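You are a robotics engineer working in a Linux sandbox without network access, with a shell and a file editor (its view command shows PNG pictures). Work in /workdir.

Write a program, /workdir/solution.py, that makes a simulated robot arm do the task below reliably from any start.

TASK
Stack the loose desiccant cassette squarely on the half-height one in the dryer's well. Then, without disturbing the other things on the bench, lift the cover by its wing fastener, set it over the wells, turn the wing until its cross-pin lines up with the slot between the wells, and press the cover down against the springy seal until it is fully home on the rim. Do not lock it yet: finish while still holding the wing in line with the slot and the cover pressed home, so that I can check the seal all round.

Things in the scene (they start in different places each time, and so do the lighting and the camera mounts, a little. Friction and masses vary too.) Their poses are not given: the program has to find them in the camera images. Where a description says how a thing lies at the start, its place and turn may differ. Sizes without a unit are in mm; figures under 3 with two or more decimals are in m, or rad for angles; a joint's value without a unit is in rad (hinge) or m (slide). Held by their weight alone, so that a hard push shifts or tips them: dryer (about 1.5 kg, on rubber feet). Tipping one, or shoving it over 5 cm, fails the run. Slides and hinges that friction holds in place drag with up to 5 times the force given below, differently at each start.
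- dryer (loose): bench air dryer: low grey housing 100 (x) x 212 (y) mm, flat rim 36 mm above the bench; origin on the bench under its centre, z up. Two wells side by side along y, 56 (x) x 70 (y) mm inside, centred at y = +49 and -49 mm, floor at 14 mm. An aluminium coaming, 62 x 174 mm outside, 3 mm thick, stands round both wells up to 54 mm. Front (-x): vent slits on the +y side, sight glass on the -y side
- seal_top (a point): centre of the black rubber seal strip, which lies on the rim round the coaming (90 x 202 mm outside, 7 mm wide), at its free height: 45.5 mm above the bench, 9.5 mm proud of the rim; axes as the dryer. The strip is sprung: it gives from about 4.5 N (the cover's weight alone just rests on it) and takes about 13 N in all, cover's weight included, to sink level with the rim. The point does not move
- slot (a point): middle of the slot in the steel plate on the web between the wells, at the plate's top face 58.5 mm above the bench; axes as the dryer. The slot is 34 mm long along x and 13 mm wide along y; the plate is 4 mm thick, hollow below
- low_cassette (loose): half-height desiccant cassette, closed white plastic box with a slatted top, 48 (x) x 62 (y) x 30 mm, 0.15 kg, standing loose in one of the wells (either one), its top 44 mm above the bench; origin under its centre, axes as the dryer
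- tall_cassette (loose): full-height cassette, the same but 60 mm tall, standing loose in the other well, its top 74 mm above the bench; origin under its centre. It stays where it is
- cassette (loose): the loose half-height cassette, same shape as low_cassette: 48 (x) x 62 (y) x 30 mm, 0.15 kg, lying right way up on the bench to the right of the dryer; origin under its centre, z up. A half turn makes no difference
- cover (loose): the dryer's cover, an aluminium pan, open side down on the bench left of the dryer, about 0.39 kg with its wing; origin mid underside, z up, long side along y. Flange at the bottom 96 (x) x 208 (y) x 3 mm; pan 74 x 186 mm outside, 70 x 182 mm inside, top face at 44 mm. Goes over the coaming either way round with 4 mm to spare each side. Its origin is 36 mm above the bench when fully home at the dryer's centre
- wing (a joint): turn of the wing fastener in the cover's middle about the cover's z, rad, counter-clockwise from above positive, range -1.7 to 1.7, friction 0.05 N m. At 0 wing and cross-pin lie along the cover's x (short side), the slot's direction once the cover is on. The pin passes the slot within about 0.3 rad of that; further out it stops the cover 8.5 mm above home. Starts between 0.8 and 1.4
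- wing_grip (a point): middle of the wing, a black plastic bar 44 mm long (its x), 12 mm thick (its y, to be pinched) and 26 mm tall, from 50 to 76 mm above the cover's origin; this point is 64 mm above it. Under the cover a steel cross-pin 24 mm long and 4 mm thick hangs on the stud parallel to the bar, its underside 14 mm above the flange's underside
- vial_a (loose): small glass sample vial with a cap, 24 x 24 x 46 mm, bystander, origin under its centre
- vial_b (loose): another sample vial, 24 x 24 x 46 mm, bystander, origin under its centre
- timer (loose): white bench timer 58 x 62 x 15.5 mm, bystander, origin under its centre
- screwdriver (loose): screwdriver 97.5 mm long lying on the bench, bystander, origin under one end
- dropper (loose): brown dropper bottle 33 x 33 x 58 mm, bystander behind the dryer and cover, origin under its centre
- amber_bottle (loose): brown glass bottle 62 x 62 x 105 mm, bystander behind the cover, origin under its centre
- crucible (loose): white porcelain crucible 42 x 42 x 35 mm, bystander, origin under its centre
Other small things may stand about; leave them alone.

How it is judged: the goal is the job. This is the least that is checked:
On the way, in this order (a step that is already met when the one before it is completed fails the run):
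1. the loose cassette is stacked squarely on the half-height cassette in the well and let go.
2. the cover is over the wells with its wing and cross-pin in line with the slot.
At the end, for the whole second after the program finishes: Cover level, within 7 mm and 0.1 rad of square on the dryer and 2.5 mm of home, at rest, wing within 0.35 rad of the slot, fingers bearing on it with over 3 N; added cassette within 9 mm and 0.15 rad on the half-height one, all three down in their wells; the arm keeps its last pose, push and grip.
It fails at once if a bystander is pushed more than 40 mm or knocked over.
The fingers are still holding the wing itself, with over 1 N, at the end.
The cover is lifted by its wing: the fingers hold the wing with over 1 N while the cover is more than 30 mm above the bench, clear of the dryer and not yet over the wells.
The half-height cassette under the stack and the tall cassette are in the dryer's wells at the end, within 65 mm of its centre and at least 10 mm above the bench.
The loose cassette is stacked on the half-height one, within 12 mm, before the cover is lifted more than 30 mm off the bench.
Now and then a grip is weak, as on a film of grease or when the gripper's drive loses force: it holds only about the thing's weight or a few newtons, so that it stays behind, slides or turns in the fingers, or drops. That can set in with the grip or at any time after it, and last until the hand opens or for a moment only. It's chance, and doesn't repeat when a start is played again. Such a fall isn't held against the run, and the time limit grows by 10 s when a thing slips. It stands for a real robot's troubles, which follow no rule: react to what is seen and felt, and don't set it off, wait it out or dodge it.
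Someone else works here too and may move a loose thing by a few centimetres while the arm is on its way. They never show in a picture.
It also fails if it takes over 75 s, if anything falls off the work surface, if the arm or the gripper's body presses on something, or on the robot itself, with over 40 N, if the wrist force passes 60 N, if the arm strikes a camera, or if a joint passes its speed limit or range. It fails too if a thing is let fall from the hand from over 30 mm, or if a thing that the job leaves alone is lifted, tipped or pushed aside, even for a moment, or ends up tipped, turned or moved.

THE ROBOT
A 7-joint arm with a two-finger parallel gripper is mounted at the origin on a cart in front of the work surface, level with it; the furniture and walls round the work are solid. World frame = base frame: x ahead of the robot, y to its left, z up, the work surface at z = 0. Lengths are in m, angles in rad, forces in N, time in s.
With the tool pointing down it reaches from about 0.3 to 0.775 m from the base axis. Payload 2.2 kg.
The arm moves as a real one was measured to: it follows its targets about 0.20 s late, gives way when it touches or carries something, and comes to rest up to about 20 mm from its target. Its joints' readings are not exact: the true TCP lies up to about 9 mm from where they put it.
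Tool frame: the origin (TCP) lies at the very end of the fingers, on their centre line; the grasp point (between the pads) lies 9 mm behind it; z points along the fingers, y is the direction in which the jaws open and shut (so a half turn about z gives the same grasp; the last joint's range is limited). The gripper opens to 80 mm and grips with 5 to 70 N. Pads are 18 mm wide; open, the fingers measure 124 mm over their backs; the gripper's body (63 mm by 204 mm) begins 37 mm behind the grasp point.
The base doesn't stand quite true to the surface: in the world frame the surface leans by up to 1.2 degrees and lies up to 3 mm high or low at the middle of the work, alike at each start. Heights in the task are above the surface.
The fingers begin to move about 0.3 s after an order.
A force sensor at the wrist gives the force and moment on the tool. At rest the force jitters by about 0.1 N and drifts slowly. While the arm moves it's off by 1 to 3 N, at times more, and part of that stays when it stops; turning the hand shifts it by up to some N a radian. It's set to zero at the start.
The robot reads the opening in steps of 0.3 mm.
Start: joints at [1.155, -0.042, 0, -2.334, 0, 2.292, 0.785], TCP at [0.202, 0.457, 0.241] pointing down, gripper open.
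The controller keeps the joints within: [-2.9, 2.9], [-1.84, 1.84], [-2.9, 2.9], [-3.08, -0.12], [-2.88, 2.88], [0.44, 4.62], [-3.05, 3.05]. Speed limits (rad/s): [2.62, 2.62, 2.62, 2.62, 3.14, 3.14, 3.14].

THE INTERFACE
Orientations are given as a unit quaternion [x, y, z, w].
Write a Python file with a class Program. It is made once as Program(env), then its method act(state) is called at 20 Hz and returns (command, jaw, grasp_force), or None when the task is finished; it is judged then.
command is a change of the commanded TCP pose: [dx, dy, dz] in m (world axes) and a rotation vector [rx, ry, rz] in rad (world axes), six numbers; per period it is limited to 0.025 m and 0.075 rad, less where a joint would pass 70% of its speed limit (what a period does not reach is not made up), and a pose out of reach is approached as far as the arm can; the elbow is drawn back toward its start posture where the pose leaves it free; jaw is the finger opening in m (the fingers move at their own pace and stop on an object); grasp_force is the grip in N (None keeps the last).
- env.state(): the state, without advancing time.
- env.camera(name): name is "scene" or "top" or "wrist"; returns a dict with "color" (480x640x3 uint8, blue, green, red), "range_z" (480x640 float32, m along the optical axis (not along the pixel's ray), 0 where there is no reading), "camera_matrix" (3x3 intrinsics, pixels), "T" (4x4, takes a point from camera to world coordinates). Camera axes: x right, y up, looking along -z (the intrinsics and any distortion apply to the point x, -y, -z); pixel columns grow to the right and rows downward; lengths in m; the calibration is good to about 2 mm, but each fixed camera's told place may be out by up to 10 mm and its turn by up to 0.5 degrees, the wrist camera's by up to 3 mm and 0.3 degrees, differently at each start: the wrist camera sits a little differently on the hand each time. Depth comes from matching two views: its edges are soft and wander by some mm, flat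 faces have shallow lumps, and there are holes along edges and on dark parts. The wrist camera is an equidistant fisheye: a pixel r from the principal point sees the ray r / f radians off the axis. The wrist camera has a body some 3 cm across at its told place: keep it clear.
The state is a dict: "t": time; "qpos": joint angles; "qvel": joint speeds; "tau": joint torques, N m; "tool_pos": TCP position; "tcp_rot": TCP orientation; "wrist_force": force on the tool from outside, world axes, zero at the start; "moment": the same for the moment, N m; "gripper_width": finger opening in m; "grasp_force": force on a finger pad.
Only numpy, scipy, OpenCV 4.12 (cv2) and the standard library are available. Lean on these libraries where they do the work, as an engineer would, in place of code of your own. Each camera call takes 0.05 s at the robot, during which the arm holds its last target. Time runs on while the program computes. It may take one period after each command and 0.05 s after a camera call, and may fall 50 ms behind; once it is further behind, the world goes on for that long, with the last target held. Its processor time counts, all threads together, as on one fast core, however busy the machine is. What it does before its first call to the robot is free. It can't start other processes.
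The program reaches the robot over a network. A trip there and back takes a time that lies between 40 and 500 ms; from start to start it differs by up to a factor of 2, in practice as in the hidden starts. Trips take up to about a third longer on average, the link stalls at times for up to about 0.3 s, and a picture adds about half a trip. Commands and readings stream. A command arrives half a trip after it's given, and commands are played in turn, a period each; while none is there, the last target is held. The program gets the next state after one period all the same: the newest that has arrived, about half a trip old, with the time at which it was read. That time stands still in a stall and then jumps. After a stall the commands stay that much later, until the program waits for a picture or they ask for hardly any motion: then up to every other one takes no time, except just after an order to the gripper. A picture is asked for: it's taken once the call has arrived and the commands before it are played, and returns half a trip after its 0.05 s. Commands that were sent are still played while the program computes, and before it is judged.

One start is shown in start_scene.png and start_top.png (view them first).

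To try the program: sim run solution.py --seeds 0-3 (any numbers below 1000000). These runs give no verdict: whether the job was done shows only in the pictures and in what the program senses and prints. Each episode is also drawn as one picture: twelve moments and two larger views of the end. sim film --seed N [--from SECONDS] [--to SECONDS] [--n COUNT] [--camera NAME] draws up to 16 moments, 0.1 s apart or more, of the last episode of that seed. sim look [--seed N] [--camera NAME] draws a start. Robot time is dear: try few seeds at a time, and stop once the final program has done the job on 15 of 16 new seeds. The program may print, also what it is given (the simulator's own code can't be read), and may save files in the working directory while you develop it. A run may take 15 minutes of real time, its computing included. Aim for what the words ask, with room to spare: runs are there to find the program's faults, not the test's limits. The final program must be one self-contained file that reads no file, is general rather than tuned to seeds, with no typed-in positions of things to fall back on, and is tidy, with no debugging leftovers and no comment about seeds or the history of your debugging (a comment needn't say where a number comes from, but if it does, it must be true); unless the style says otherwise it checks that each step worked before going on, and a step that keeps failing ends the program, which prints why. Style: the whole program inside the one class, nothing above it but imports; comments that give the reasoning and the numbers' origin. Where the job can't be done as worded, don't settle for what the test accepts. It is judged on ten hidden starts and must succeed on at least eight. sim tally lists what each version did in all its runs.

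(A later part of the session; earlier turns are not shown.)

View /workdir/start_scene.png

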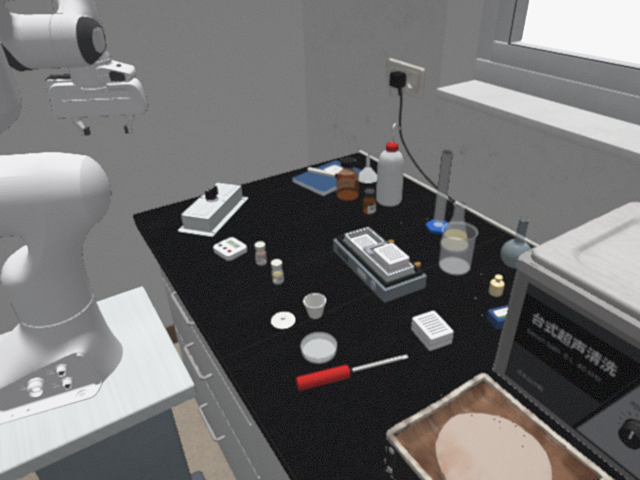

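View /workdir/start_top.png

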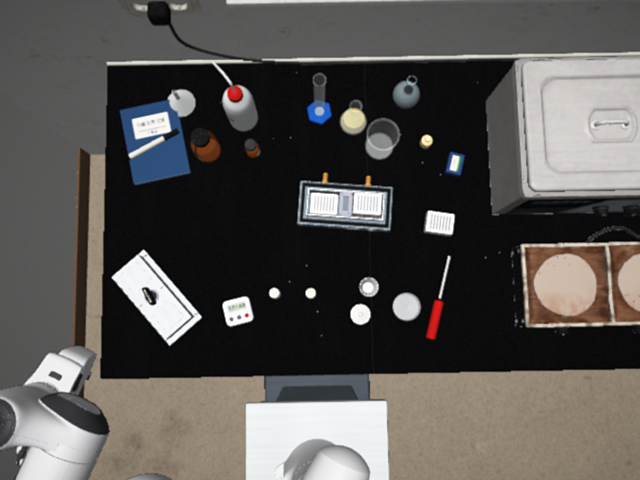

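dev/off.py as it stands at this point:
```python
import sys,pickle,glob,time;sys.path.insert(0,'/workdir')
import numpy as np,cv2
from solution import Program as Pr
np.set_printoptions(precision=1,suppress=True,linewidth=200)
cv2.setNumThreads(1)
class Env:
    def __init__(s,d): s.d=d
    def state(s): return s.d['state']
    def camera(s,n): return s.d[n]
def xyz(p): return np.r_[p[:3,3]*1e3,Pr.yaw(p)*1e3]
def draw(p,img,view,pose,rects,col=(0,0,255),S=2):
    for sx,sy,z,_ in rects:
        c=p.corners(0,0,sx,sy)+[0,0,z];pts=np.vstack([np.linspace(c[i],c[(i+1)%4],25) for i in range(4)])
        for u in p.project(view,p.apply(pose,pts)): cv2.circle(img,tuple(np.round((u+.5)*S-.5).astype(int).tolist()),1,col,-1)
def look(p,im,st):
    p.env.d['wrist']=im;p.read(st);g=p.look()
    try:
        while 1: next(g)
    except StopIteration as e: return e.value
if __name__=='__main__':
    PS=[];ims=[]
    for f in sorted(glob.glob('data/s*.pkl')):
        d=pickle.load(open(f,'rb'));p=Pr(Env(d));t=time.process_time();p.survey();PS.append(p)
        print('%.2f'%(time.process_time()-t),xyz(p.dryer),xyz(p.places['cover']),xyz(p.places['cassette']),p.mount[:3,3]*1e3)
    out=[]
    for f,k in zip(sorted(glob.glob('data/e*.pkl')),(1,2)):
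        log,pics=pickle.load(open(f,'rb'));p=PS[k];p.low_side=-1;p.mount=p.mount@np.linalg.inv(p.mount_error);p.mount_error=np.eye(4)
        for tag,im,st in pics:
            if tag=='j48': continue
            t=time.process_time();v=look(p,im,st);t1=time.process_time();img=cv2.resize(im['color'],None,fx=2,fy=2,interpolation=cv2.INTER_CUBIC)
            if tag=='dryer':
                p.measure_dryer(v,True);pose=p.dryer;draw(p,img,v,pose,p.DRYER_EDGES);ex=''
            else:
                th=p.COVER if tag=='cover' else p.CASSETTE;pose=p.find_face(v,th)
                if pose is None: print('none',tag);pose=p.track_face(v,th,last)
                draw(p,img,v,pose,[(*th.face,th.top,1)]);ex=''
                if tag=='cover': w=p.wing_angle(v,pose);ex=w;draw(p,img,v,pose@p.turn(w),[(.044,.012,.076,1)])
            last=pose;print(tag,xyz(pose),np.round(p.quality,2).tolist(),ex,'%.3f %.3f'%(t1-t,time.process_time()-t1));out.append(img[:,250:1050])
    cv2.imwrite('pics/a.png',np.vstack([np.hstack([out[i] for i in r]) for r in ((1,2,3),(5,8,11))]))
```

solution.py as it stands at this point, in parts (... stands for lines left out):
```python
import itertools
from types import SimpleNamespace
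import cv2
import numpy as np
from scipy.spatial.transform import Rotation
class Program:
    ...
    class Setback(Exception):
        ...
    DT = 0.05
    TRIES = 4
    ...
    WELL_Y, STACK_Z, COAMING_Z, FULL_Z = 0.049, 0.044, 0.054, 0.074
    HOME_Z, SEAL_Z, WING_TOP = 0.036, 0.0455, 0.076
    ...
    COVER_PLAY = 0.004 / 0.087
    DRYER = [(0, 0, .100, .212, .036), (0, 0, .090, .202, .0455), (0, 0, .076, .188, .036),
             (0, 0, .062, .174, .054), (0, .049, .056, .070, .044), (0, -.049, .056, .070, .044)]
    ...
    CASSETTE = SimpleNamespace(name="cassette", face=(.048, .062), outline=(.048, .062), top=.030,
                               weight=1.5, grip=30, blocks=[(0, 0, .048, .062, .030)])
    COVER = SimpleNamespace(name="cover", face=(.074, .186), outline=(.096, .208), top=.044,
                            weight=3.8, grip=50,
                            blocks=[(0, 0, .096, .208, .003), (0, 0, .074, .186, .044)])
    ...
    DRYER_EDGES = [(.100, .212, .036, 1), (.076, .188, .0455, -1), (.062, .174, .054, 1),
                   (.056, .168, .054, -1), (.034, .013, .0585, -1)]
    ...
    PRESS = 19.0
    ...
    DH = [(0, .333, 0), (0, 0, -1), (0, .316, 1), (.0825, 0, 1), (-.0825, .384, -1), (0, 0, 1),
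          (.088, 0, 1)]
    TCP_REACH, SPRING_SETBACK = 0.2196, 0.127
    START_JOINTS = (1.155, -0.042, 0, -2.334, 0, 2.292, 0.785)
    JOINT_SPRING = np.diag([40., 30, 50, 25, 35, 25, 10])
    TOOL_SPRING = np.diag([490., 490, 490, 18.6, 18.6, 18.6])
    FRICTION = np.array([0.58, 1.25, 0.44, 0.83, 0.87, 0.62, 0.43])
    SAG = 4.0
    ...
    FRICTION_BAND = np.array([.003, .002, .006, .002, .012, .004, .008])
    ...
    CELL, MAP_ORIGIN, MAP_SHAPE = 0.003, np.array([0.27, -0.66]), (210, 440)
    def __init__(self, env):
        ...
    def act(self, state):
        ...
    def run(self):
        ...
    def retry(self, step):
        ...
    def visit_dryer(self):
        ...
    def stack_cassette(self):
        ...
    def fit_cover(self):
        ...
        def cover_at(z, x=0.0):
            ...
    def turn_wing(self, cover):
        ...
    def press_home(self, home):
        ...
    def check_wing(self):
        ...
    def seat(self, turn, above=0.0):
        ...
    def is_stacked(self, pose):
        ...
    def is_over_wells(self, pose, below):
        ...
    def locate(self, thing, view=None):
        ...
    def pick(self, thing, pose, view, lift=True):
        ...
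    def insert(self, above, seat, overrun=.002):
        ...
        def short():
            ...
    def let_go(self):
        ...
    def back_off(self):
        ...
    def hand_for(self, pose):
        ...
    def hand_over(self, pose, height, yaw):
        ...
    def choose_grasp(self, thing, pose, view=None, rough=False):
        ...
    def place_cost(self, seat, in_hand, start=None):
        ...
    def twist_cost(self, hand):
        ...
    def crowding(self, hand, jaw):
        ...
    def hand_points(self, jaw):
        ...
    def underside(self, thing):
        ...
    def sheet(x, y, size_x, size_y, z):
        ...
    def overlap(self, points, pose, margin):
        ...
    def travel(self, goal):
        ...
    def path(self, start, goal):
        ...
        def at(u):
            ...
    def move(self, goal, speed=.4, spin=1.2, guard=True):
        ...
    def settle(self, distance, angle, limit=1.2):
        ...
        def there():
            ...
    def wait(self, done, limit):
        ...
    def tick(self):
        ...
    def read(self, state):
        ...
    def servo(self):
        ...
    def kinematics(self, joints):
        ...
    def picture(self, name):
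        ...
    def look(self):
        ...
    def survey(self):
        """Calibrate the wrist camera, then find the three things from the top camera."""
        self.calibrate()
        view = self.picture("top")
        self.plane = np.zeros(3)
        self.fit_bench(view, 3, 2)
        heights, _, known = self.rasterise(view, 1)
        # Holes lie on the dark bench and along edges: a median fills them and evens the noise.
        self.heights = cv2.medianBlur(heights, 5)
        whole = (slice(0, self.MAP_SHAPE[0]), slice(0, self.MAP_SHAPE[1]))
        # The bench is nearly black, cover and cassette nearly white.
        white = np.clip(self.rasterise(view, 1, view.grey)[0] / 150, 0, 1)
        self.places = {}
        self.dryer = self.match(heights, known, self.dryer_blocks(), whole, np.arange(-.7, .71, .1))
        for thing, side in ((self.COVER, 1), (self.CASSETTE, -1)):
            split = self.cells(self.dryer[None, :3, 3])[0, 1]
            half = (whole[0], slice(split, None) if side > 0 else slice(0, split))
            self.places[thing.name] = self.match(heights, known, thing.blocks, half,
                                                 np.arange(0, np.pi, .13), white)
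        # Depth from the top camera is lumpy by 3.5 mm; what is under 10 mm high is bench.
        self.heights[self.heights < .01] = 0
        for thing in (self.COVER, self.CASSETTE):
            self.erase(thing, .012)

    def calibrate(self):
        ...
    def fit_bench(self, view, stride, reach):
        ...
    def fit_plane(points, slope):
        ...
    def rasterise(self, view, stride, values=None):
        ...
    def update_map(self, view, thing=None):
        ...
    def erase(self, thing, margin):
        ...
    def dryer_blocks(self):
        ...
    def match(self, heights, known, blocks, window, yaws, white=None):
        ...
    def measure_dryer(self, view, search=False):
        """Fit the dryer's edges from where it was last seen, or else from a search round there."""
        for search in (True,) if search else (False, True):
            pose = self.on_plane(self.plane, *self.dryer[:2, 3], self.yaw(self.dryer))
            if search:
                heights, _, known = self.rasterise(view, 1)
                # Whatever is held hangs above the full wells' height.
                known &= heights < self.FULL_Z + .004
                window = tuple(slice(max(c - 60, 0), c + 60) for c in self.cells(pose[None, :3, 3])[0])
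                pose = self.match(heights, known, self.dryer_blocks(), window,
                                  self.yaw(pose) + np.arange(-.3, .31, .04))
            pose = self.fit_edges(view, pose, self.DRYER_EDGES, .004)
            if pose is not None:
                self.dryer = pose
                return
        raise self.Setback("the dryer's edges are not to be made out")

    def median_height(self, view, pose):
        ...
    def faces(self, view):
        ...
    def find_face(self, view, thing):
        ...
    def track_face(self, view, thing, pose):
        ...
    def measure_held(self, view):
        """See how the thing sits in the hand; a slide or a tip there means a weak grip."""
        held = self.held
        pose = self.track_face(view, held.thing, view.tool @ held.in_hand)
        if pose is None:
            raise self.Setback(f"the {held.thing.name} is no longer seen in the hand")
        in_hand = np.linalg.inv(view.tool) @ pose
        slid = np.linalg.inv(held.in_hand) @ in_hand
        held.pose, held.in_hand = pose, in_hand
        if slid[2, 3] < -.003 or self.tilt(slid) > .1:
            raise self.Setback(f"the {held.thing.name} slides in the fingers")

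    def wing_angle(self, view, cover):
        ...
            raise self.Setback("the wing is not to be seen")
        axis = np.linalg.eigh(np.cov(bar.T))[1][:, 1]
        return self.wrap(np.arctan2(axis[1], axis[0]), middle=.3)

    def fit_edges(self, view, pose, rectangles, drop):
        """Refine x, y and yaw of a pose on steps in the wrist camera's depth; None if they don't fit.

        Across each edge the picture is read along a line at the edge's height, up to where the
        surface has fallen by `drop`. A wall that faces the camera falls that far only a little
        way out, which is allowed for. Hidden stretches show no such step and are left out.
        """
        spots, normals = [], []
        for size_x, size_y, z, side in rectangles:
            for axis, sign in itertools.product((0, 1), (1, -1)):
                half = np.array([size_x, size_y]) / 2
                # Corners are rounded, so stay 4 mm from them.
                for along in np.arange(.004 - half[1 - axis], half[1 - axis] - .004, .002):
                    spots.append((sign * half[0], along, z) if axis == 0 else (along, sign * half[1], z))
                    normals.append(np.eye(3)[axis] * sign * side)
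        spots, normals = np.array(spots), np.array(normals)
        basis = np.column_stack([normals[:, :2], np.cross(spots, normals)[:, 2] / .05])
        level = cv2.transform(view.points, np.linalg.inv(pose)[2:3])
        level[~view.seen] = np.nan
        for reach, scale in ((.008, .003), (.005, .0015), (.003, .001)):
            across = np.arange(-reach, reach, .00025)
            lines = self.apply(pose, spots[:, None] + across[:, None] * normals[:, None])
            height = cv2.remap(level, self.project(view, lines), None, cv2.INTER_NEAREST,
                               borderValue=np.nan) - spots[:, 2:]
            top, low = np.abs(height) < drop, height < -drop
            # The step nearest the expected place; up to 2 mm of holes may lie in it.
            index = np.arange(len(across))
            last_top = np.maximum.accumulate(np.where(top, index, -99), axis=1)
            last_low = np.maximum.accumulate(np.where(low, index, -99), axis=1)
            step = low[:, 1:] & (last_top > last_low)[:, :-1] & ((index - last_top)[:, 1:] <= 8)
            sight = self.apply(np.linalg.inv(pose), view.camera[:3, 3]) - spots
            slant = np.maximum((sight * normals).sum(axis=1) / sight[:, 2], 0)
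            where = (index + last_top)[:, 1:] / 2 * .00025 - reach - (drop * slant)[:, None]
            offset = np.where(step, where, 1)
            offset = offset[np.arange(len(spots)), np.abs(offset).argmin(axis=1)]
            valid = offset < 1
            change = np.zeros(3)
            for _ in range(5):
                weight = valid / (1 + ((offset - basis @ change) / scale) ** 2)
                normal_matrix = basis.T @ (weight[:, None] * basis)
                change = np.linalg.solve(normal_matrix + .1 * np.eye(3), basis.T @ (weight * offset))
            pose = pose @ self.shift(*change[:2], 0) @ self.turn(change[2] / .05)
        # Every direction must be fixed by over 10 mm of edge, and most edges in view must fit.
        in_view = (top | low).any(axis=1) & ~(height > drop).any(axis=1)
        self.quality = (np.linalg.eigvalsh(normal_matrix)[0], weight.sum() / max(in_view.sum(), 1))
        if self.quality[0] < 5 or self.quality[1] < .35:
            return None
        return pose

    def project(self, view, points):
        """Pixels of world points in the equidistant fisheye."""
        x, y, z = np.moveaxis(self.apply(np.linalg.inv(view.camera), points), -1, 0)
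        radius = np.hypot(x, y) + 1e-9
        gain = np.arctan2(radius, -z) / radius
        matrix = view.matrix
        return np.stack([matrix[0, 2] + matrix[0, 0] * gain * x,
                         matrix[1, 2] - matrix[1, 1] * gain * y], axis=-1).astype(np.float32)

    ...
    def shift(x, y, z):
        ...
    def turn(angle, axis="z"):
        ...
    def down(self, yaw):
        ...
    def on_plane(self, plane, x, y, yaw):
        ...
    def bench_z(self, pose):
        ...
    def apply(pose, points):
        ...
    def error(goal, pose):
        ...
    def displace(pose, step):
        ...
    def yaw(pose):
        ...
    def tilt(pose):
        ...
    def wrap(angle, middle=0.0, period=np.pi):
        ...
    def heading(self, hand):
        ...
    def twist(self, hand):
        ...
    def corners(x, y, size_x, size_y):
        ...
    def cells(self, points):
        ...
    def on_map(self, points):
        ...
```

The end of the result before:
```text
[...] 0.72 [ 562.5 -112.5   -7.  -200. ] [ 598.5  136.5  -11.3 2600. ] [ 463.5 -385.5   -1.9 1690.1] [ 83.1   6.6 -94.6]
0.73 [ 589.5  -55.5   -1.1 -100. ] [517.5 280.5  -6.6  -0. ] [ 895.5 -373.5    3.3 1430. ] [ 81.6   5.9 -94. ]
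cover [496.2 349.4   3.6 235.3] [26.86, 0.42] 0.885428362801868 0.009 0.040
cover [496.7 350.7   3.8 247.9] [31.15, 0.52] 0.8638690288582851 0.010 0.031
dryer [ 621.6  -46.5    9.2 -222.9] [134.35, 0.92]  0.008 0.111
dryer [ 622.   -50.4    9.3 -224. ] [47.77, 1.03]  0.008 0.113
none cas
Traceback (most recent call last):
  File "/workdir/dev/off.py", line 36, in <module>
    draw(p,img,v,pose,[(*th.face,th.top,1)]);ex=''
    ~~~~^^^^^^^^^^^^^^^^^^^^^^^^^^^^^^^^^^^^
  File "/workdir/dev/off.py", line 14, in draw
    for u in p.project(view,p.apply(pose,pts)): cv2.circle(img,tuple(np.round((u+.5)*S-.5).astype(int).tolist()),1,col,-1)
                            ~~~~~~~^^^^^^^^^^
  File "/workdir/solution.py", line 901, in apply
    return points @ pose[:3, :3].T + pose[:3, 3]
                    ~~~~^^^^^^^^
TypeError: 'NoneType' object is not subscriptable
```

```bash
cd /workdir; python3 - <<'E'
s=open('solution.py').read()
s=s.replace("""        heights, _, known = self.rasterise(view, 1)
        # Holes lie on the dark bench and along edges: a median fills them and evens the noise.
        self.heights = cv2.medianBlur(heights, 5)
""","""        # Holes lie on the dark bench and along edges: a median fills them and evens the noise.
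        heights = self.heights = cv2.medianBlur(self.rasterise(view, 1)[0], 5)
        known = np.ones(self.MAP_SHAPE, bool)
""").replace("white = np.clip(self.rasterise(view, 1, view.grey)[0] / 150, 0, 1)","white = np.clip(cv2.medianBlur(self.rasterise(view, 1, view.grey)[0], 3) / 150, 0, 1)")
open('solution.py','w').write(s)
s=open('dev/off.py').read()
s=s.replace("if pose is None: print('none',tag);pose=p.track_face(v,th,last)","""if pose is None:
                    print('none',tag,p.quality,[(len(q),q.mean(0)*1e3,cv2.minAreaRect(q[:,:2]*1000)[1]) for _,q in p.faces(v)]);out.append(img[:,250:1050]);continue""")
open('dev/off.py','w').write(s)
E
OMP_NUM_THREADS=1 python3 dev/off.py; wc solution.py
```

View /workdir/pics/a.png

```text
0.88 [481.5  46.5  -4.8 200. ] [589.5 346.5  -8.9 130. ] [ 502.5 -337.5   -0.7 1300. ] [ 84.3   8.8 -91.5]
0.74 [ 628.5  -46.5    3.3 -300. ] [502.5 349.5  -2.2 259.9] [ 412.5 -382.5   10.  2600. ] [ 85.4   5.5 -91.9]
0.78 [ 562.5  -67.5    7.6 -200. ] [ 565.5  262.5    2.6 2730. ] [ 526.5 -280.5   10.8 3120. ] [ 85.7   6.4 -92.5]
0.75 [ 592.5 -160.5    9.    -0.1] [ 469.5  283.5   -0.6 2210.1] [ 466.5 -340.5   14.4  649.9] [ 83.3   6.6 -91.2]
0.76 [ 562.5 -112.5   -7.  -200. ] [ 598.5  136.5  -11.3 2600. ] [ 463.5 -385.5   -1.9 1690.1] [ 83.1   6.6 -94.6]
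0.76 [ 589.5  -55.5   -1.1 -100. ] [517.5 277.5  -6.6  -0. ] [ 517.5 -319.5    3.8 2990. ] [ 81.6   5.9 -94. ]
cover [496.2 349.4   3.6 235.3] [26.86, 0.42] 0.885428362801868 0.008 0.039
cover [496.7 350.7   3.8 247.9] [31.15, 0.52] 0.8638690288582851 0.012 0.034
dryer [ 621.6  -46.5    9.2 -222.9] [134.35, 0.92]  0.009 0.115
dryer [ 622.   -50.4    9.3 -224. ] [47.77, 1.03]  0.008 0.114
none cas (np.float64(2.7003879355416682), np.float64(0.3684770477409567)) [(1741, array([ 360.9, -217.9,   28.3], dtype=float32), (52.70488739013672, 60.46881103515625)), (2430, array([ 411.6, -383.6,   45.9], dtype=float32), (58.396453857421875, 43.817447662353516)), (551, array([ 314.7, -314.2,   35.9], dtype=float32), (12.82548999786377, 82.1013412475586)), (922, array([-1089.2,  -558.9,  -772.6], dtype=float32), (1085.431396484375, 447.61175537109375)), (143, array([ -925. , -1174.3,  -758. ], dtype=float32), (185.8748779296875, 292.469482421875))]
none cas (np.float64(3.300090528160049), np.float64(0.46539267138563345)) [(1307, array([ 369.3, -226.6,   28.6], dtype=float32), (48.42304992675781, 33.42993927001953)), (3844, array([ 413. , -381.7,   45.9], dtype=float32), (58.62547302246094, 45.54659652709961)), (693, array([ 319.6, -314.6,   36. ], dtype=float32), (13.849482536315918, 76.11943054199219)), (295, array([-1328.1,  -646.6,  -769.8], dtype=float32), (613.980224609375, 219.97711181640625))]
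cover [ 557.8  257.9    5.4 2802.8] [26.6, 0.38] 1.1212216996404927 0.009 0.035
cover [ 559.3  258.9    5.1 2816.2] [29.94, 0.43] 1.1062164192304602 0.009 0.027
dryer [ 555.6  -67.3   10.2 -184.9] [116.87, 0.86]  0.008 0.106
dryer [ 556.4  -70.7    9.7 -186.9] [44.18, 0.83]  0.008 0.109
none cas (np.float64(2.4542794898508604), np.float64(0.34168442385209996)) [(1406, array([ 368.6, -217.2,   28.6], dtype=float32), (57.81856155395508, 53.290077209472656)), (2174, array([ 540.7, -290.1,   44.4], dtype=float32), (43.26547622680664, 57.8946418762207)), (468, array([ 693.5, -334.4,   35.7], dtype=float32), (31.339723587036133, 45.38166427612305))]
none cas (np.float64(2.423144817816023), np.float64(0.3555498678143208)) [(3335, array([ 540.1, -288.1,   44.1], dtype=float32), (44.69143295288086, 58.550235748291016)), (452, array([ 691. , -334.2,   35.5], dtype=float32), (32.15213394165039, 46.86665725708008))]
  946  5976 50047 solution.py
```

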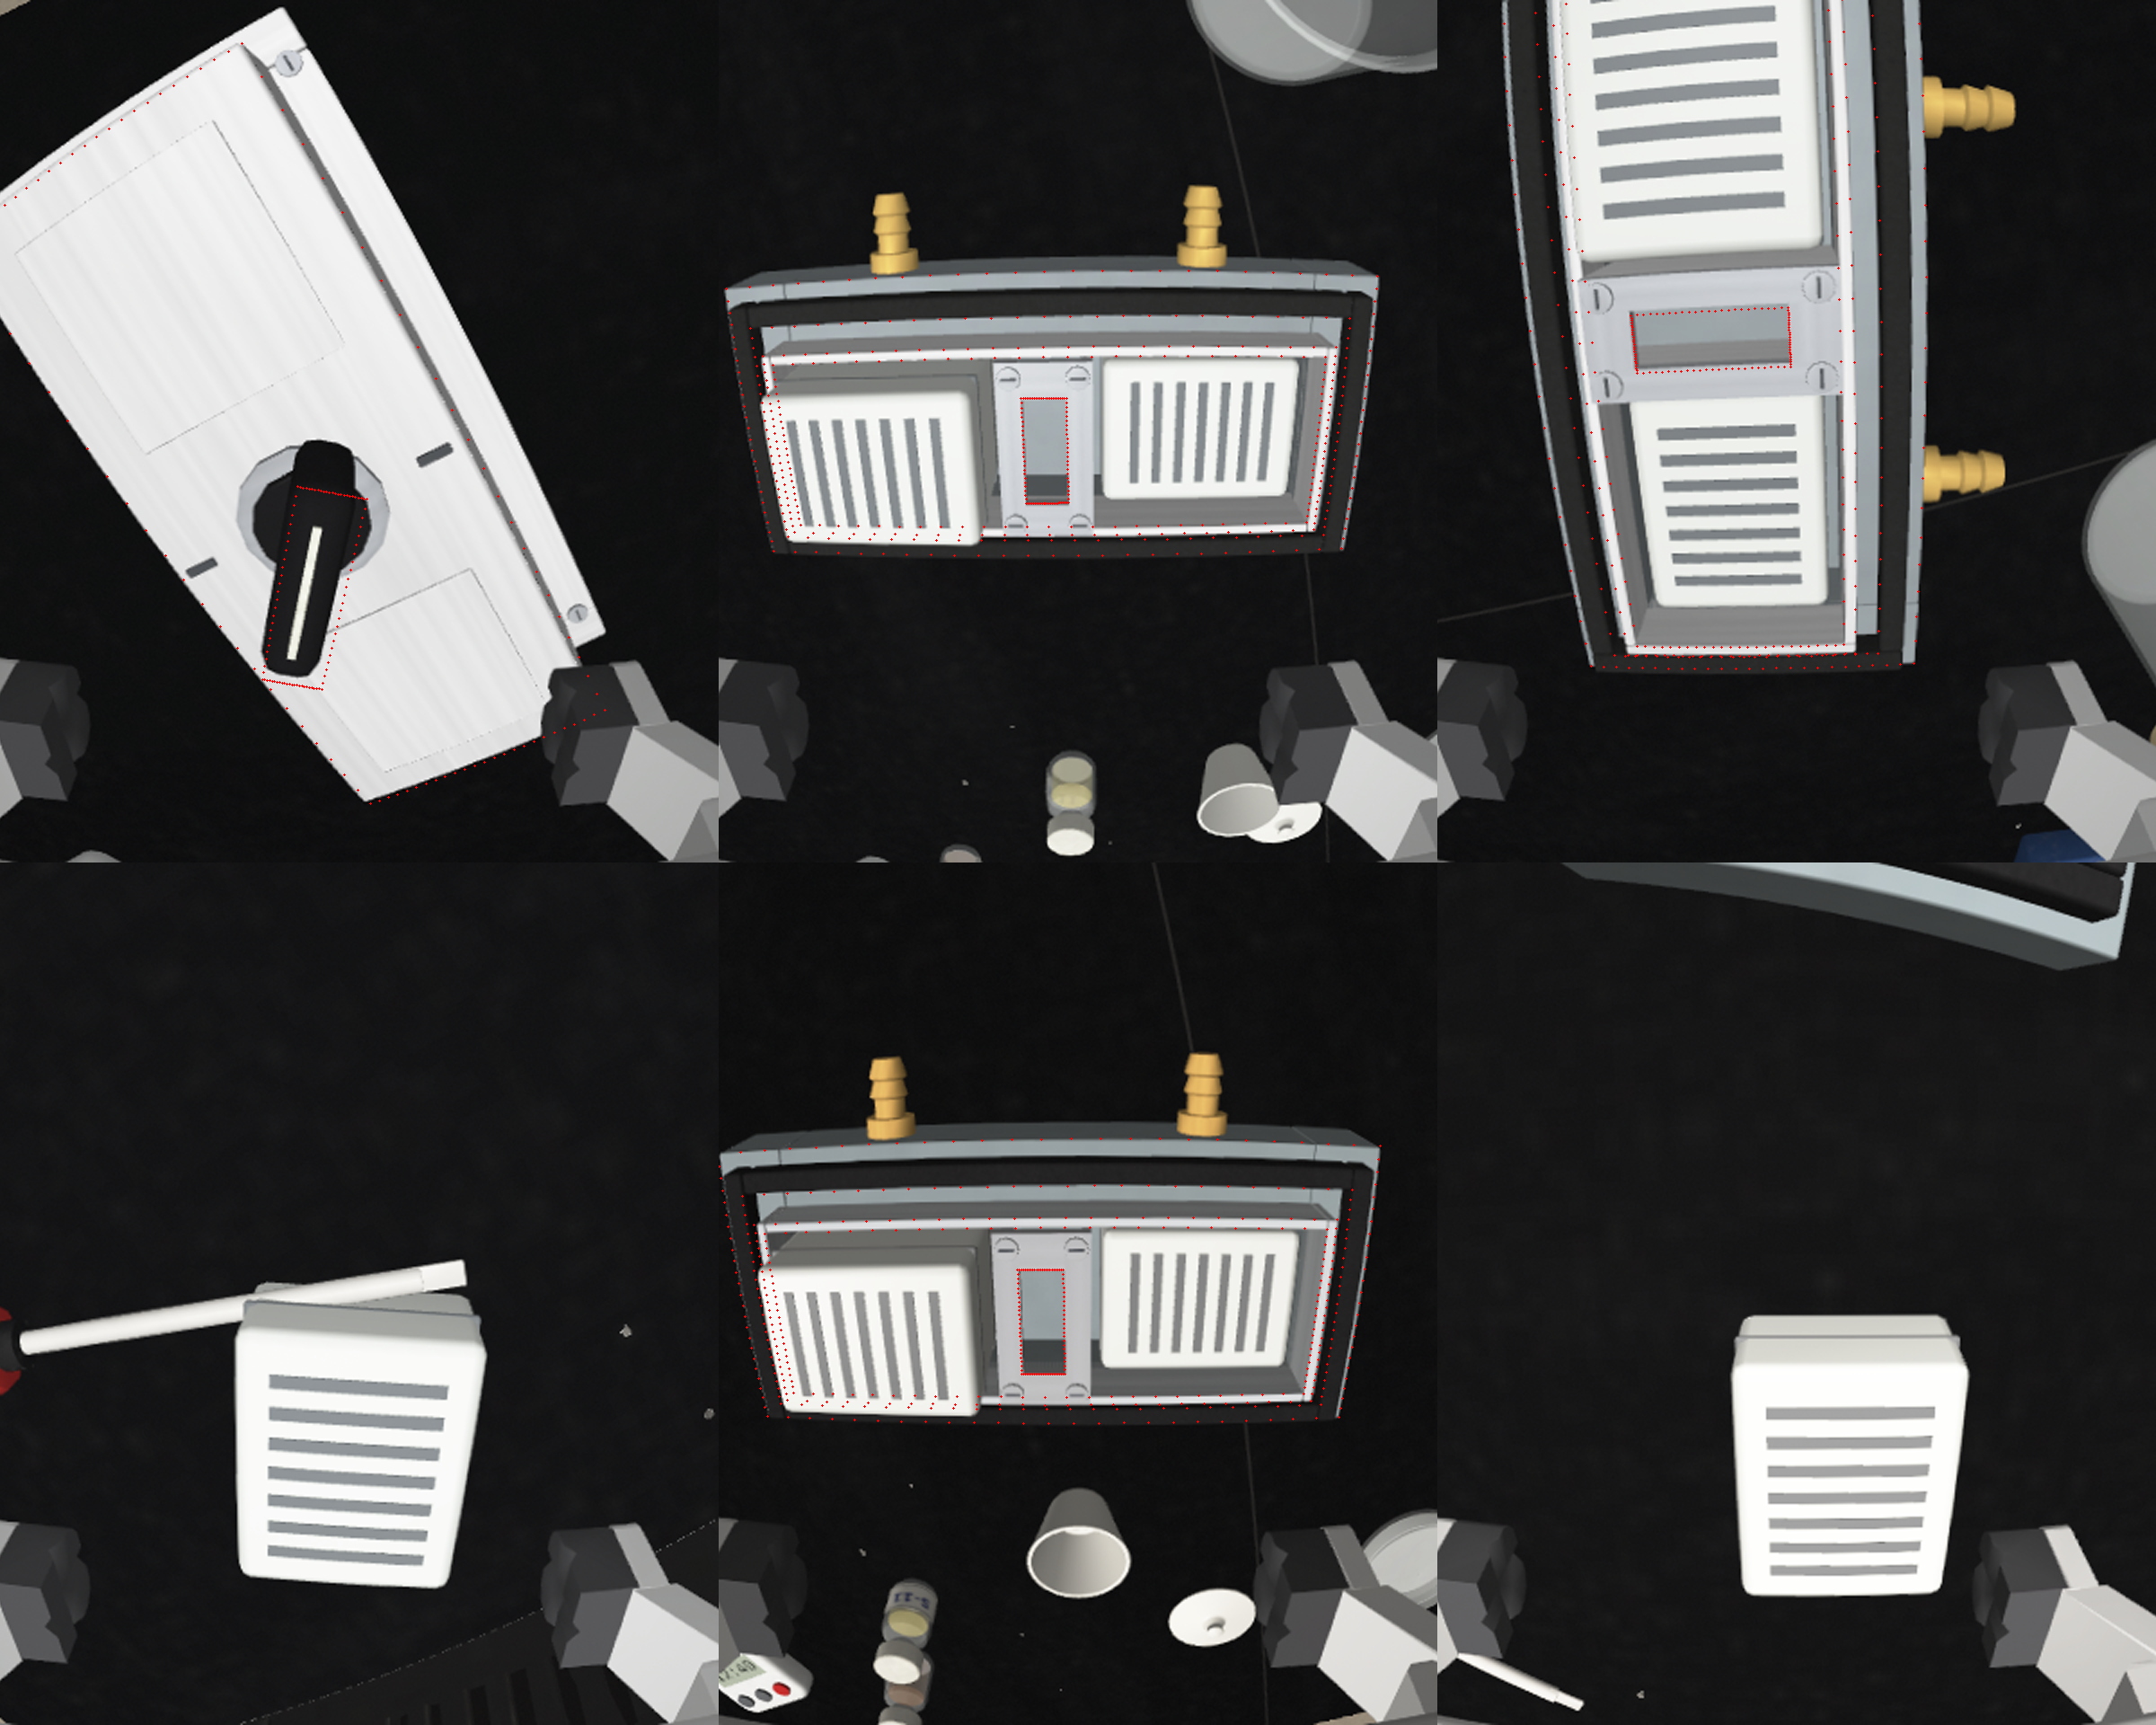

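```bash
cd /workdir; python3 - <<'E'
s=open('solution.py').read()
s=s.replace("""            top, low = np.abs(height) < drop, height < -drop
""","""            fall = np.fmax(drop, -np.fmin.reduce(height, axis=1) / 2)[:, None]
            top, low = (height >= -fall) & (height < drop), height < -fall
""").replace("- reach - (drop * slant)[:, None]","- reach - fall * slant[:, None]")
s=s.replace("""Across each edge the picture is read along a line at the edge's height, up to where the
        surface has fallen by `drop`. A wall that faces the camera falls that far only a little
        way out, which is allowed for. Hidden stretches show no such step and are left out.""",
"""Across each edge the picture is read along a line at the edge's height. The edge lies
        where the surface has fallen by half the step, which blur does not shift, and by `drop`
        at least. A wall that faces the camera falls that far only a little way out, which is
        allowed for. Hidden stretches show no such step and are left out.""")
s=s.replace("(.003, .001))","(.004, .001))")
open('solution.py','w').write(s)
E
OMP_NUM_THREADS=1 python3 dev/off.py | tail -12
```

View /workdir/pics/a.png

```text
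cover [495.8 350.5   3.6 237.5] [47.64, 0.75] 0.8832452629363121 0.009 0.037
cover [495.9 351.4   3.8 239.2] [45.15, 0.8] 0.8724988452948221 0.011 0.028
dryer [ 621.5  -46.7    9.3 -223.5] [123.71, 0.93]  0.008 0.112
dryer [ 621.4  -53.     9.4 -223.4] [27.82, 1.11]  0.008 0.112
cas [ 409.7 -384.9   16.  2525.1] [5.75, 0.81]  0.009 0.015
cas [ 410.5 -384.6   16.  2536.5] [5.86, 0.77]  0.009 0.014
cover [ 558.8  259.4    5.3 2808.5] [38.98, 0.67] 1.1155532949746834 0.009 0.031
cover [ 558.6  260.4    5.  2811.9] [37.5, 0.7] 1.1104966171252093 0.009 0.026
dryer [ 555.4  -67.5   10.2 -185.2] [142.54, 0.96]  0.008 0.113
dryer [ 556.1  -72.3    9.7 -187. ] [48.01, 1.1]  0.009 0.114
none cas (np.float64(4.96208201518281), np.float64(0.6453125879458728)) [(1406, array([ 368.6, -217.2,   28.6], dtype=float32), (57.81856155395508, 53.290077209472656)), (2174, array([ 540.7, -290.1,   44.4], dtype=float32), (43.26547622680664, 57.8946418762207)), (468, array([ 693.5, -334.4,   35.7], dtype=float32), (31.339723587036133, 45.38166427612305))]
none cas (np.float64(4.812880216414727), np.float64(0.643210828934568)) [(3335, array([ 540.1, -288.1,   44.1], dtype=float32), (44.69143295288086, 58.550235748291016)), (452, array([ 691. , -334.2,   35.5], dtype=float32), (32.15213394165039, 46.86665725708008))]
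```

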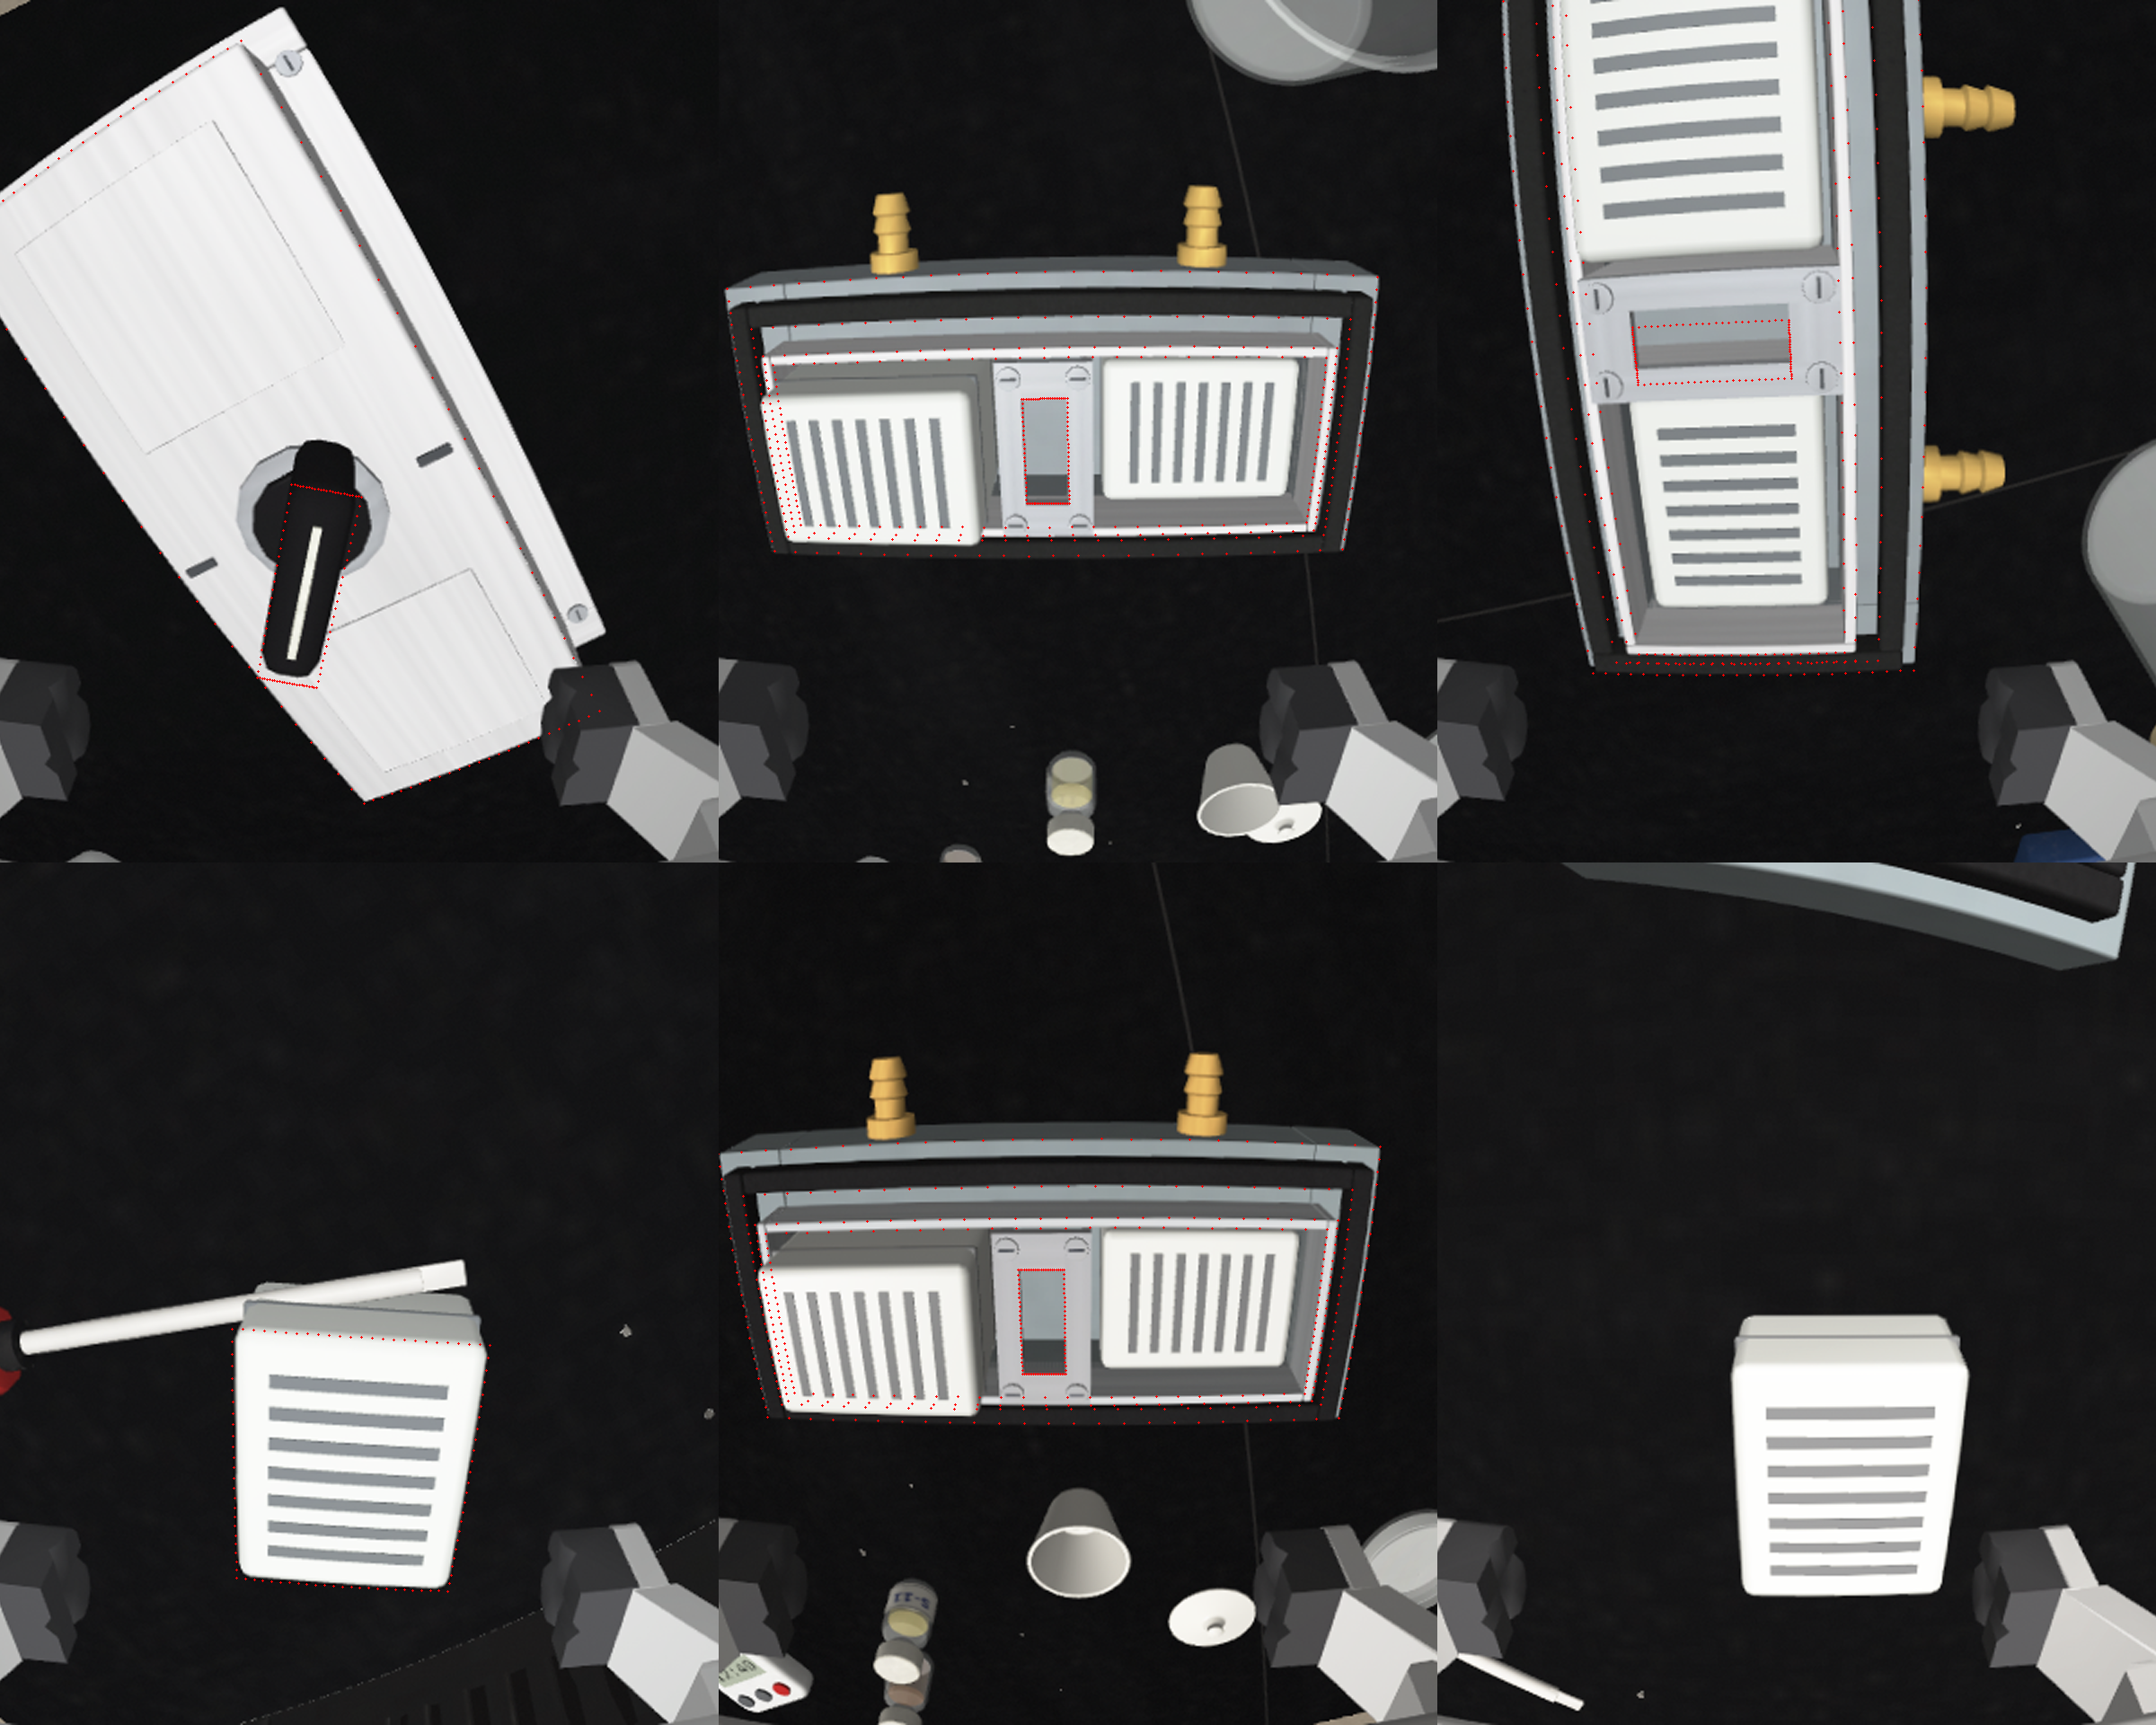

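```bash
cd /workdir; python3 - <<'E'
s=open('solution.py').read()
a=s.index("        basis = np.column_stack([normals[:, :2], np.cross");b=s.index("    def project(")
s=s[:a]+'''        # Yaw is counted as arc at a 20 mm radius, so that all three unknowns are lengths.
        basis = np.column_stack([normals[:, :2], np.cross(spots, normals)[:, 2] / .02])
        level = cv2.transform(view.points, np.linalg.inv(pose)[2:3])
        level[~view.seen] = np.nan
        for reach, scale in ((.008, .003), (.004, .0015), (.003, .001)):
            offset, in_view = self.edge_offsets(view, level, pose, spots, normals, reach, drop)
            change = np.zeros(3)
            for _ in range(5):
                weight = (np.abs(offset) < reach) / (1 + ((offset - basis @ change) / scale) ** 2)
                normal_matrix = basis.T @ (weight[:, None] * basis)
                change = np.linalg.solve(normal_matrix + .1 * np.eye(3), basis.T @ (weight * offset))
            pose = pose @ self.shift(*change[:2], 0) @ self.turn(change[2] / .02)
        # Every direction must be fixed by over 10 mm of edge, and much of what is in view must fit.
        self.quality = (np.linalg.eigvalsh(normal_matrix)[0], weight.sum() / max(in_view.sum(), 1))
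        self.dbg = (spots, normals, offset, in_view)
        if self.quality[0] < 5 or self.quality[1] < .35:
            return None
        return pose

    def edge_offsets(self, view, level, pose, spots, normals, reach, drop):
        """How far out each spot's step is seen (1 m if not at all), and whether it is in view.

        The picture is read across the edge at the edge's own height. A step begins where the
        surface falls by `drop`; the edge is where it has made half its fall, which blur does
        not shift. A wall that faces the camera gets that low only some way out, which is
        allowed for. A fall from something higher up belongs to a thing that hides the edge.
        """
        pitch, span = .00025, 12
        across = np.arange(-reach - span * pitch, reach + span * pitch, pitch)
        lines = self.apply(pose, spots[:, None] + across[:, None] * normals[:, None])
        height = cv2.remap(level, self.project(view, lines), None, cv2.INTER_NEAREST,
                           borderValue=np.nan) - spots[:, 2:]
        # Holes lie along edges; bridge them.
        for row in height:
            seen = np.isfinite(row)
            if seen.sum() > len(row) / 2:
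                row[:] = np.interp(across, across[seen], row[seen])
        begins = (height[:, :-1] >= -drop) & (height[:, 1:] < -drop)
        begins[:, :span] = begins[:, -span:] = False
        rows = np.arange(len(spots))
        begin = np.where(begins, np.abs(across[1:]), 1).argmin(axis=1).clip(span, len(across) - span - 1)
        before, after = (height[rows[:, None], begin[:, None] + sign * np.arange(span + 1)]
                         for sign in (-1, 1))
        fall = np.fmax(drop, -after.min(axis=1) / 2)
        sight = self.apply(np.linalg.inv(pose), view.camera[:3, 3]) - spots
        slant = np.maximum((sight * normals).sum(axis=1) / sight[:, 2], 0)
        offset = across[begin] + ((after < -fall[:, None]).argmax(axis=1) - .5) * pitch - fall * slant
        found = begins.any(axis=1) & (before.max(axis=1) < drop)
        return np.where(found, offset, 1), height.max(axis=1) < drop

'''+s[b:]
a=s.index('''        """Refine x, y and yaw of a pose on steps''');b=s.index("        spots, normals = [], []")
s=s[:a]+'''        """Refine a pose's x, y and yaw on steps in the wrist camera's depth; None if it won't fit."""
'''+s[b:]
open('solution.py','w').write(s)
s=open('dev/off.py').read()
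s=s.replace("if __name__","""def edges(p):
    sp,n,o,iv=p.dbg;key=np.round((sp*n).sum(1)*1e3,1);r=[]
    for k in sorted(set(zip(key.tolist(),n[:,0].tolist(),n[:,1].tolist()))):
        m=(key==k[0])&(n[:,0]==k[1])&(n[:,1]==k[2]);g=m&(o<1)
        if g.sum()>2: r.append(f"{k[0]}{'x' if k[1] else 'y'}{'+' if k[1]+k[2]>0 else '-'}:{g.sum()}/{(m&iv).sum()}:{np.median(o[g])*1e3:.1f}")
    return ' '.join(r)
if __name__""").replace(";out.append(img[:,250:1050])\n    cv2",";out.append(img[:,250:1050]);print('    ',edges(p))\n    cv2")
open('dev/off.py','w').write(s)
E
OMP_NUM_THREADS=1 python3 dev/off.py | tail -24
```

```text
cover [495.8 350.6   3.6 237.1] [42.41, 0.76] 0.8835843257138498 0.009 0.042
     37.0x-:86/87:-0.1 37.0x+:89/89:-0.2 93.0y-:26/33:-0.4 93.0y+:32/33:-0.4
cover [495.9 351.5   3.8 239.5] [48.25, 0.85] 0.8722022157996789 0.011 0.033
     37.0x-:83/82:-0.4 37.0x+:78/78:-0.2 93.0y-:24/24:-0.1 93.0y+:33/33:-0.1
dryer [ 621.6  -46.9    9.3 -224.9] [84.2, 1.05]  0.009 0.129
     -94.0y+:29/2:-0.2 -84.0y+:24/24:-0.3 -38.0x-:90/90:-0.1 -28.0x-:70/38:-0.2 -28.0x+:33/36:-0.4 -17.0x-:3/3:0.1 -17.0x+:3/3:-5.5 -6.5y-:13/13:-1.6 -6.5y+:13/13:-0.1 31.0x-:38/37:0.3 31.0x+:83/70:-0.1 50.0x+:102/40:0.0 87.0y-:27/27:-0.1
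dryer [ 617.6  -69.6    9.8 -224.9] [11.2, 0.69]  0.008 0.131
     -38.0x-:80/89:-0.3 -38.0x+:80/9:-0.3 -28.0x-:55/45:0.1 -28.0x+:34/44:-0.4 -6.5y-:13/13:0.1 31.0x-:38/47:0.4 31.0x+:66/63:0.1 50.0x+:30/8:0.9
cas [ 409.7 -385.    16.  2523.8] [25.73, 0.77]  0.009 0.018
     24.0x-:26/26:-0.1 24.0x+:27/27:-0.1 31.0y-:20/20:-0.7 31.0y+:18/20:-0.6
cas [ 410.5 -384.5   16.  2537.2] [25.27, 0.79]  0.009 0.016
     24.0x-:27/27:-0.1 24.0x+:27/27:0.1 31.0y-:20/20:-0.7 31.0y+:20/20:-0.9
cover [ 558.7  259.1    5.3 2807. ] [34.38, 0.65] 1.1170110967603233 0.009 0.038
     37.0x-:89/89:-0.6 37.0x+:79/87:-0.4 93.0y-:33/33:-0.6 93.0y+:11/32:-0.1
cover [ 558.6  260.4    5.  2809.8] [35.12, 0.7] 1.112628068734644 0.009 0.031
     37.0x-:77/76:-0.6 37.0x+:83/88:-0.6 93.0y-:33/33:-0.6 93.0y+:13/24:-0.9
dryer [ 555.6  -67.4   10.2 -184.7] [73.12, 0.96]  0.009 0.131
     -94.0y+:19/2:0.3 -84.0y+:24/24:-0.2 -38.0x-:90/90:-0.1 -28.0x-:77/45:-0.4 -28.0x+:23/35:-0.5 -17.0x-:3/3:-0.4 -17.0x+:3/3:-6.1 -6.5y-:13/13:-1.4 -6.5y+:13/13:-0.6 31.0x-:38/37:-0.2 31.0x+:83/72:-0.1 50.0x+:102/48:-0.2 87.0y-:27/27:-0.1
dryer [ 556.4  -70.     9.7 -186. ] [30.04, 1.11]  0.008 0.129
     -38.0x-:82/82:0.1 -38.0x+:87/2:0.1 -28.0x-:63/35:-0.1 -28.0x+:33/34:0.1 -17.0x-:3/3:0.4 -17.0x+:3/3:-4.7 -6.5y-:13/13:0.1 -6.5y+:13/13:-3.1 31.0x-:36/36:0.0 31.0x+:69/65:0.1 50.0x+:28/1:0.1 87.0y-:27/27:-0.9
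cas [ 539.5 -292.8   14.5   21.9] [21.49, 0.65]  0.010 0.015
     24.0x-:26/27:-0.5 24.0x+:27/26:-0.6 31.0y-:15/20:-0.9 31.0y+:20/20:-1.0
cas [ 539.9 -292.1   14.2   14.1] [18.25, 0.69]  0.010 0.014
     24.0x-:27/27:-0.4 24.0x+:27/27:-0.4 31.0y-:17/18:-1.1 31.0y+:20/20:-1.2
```

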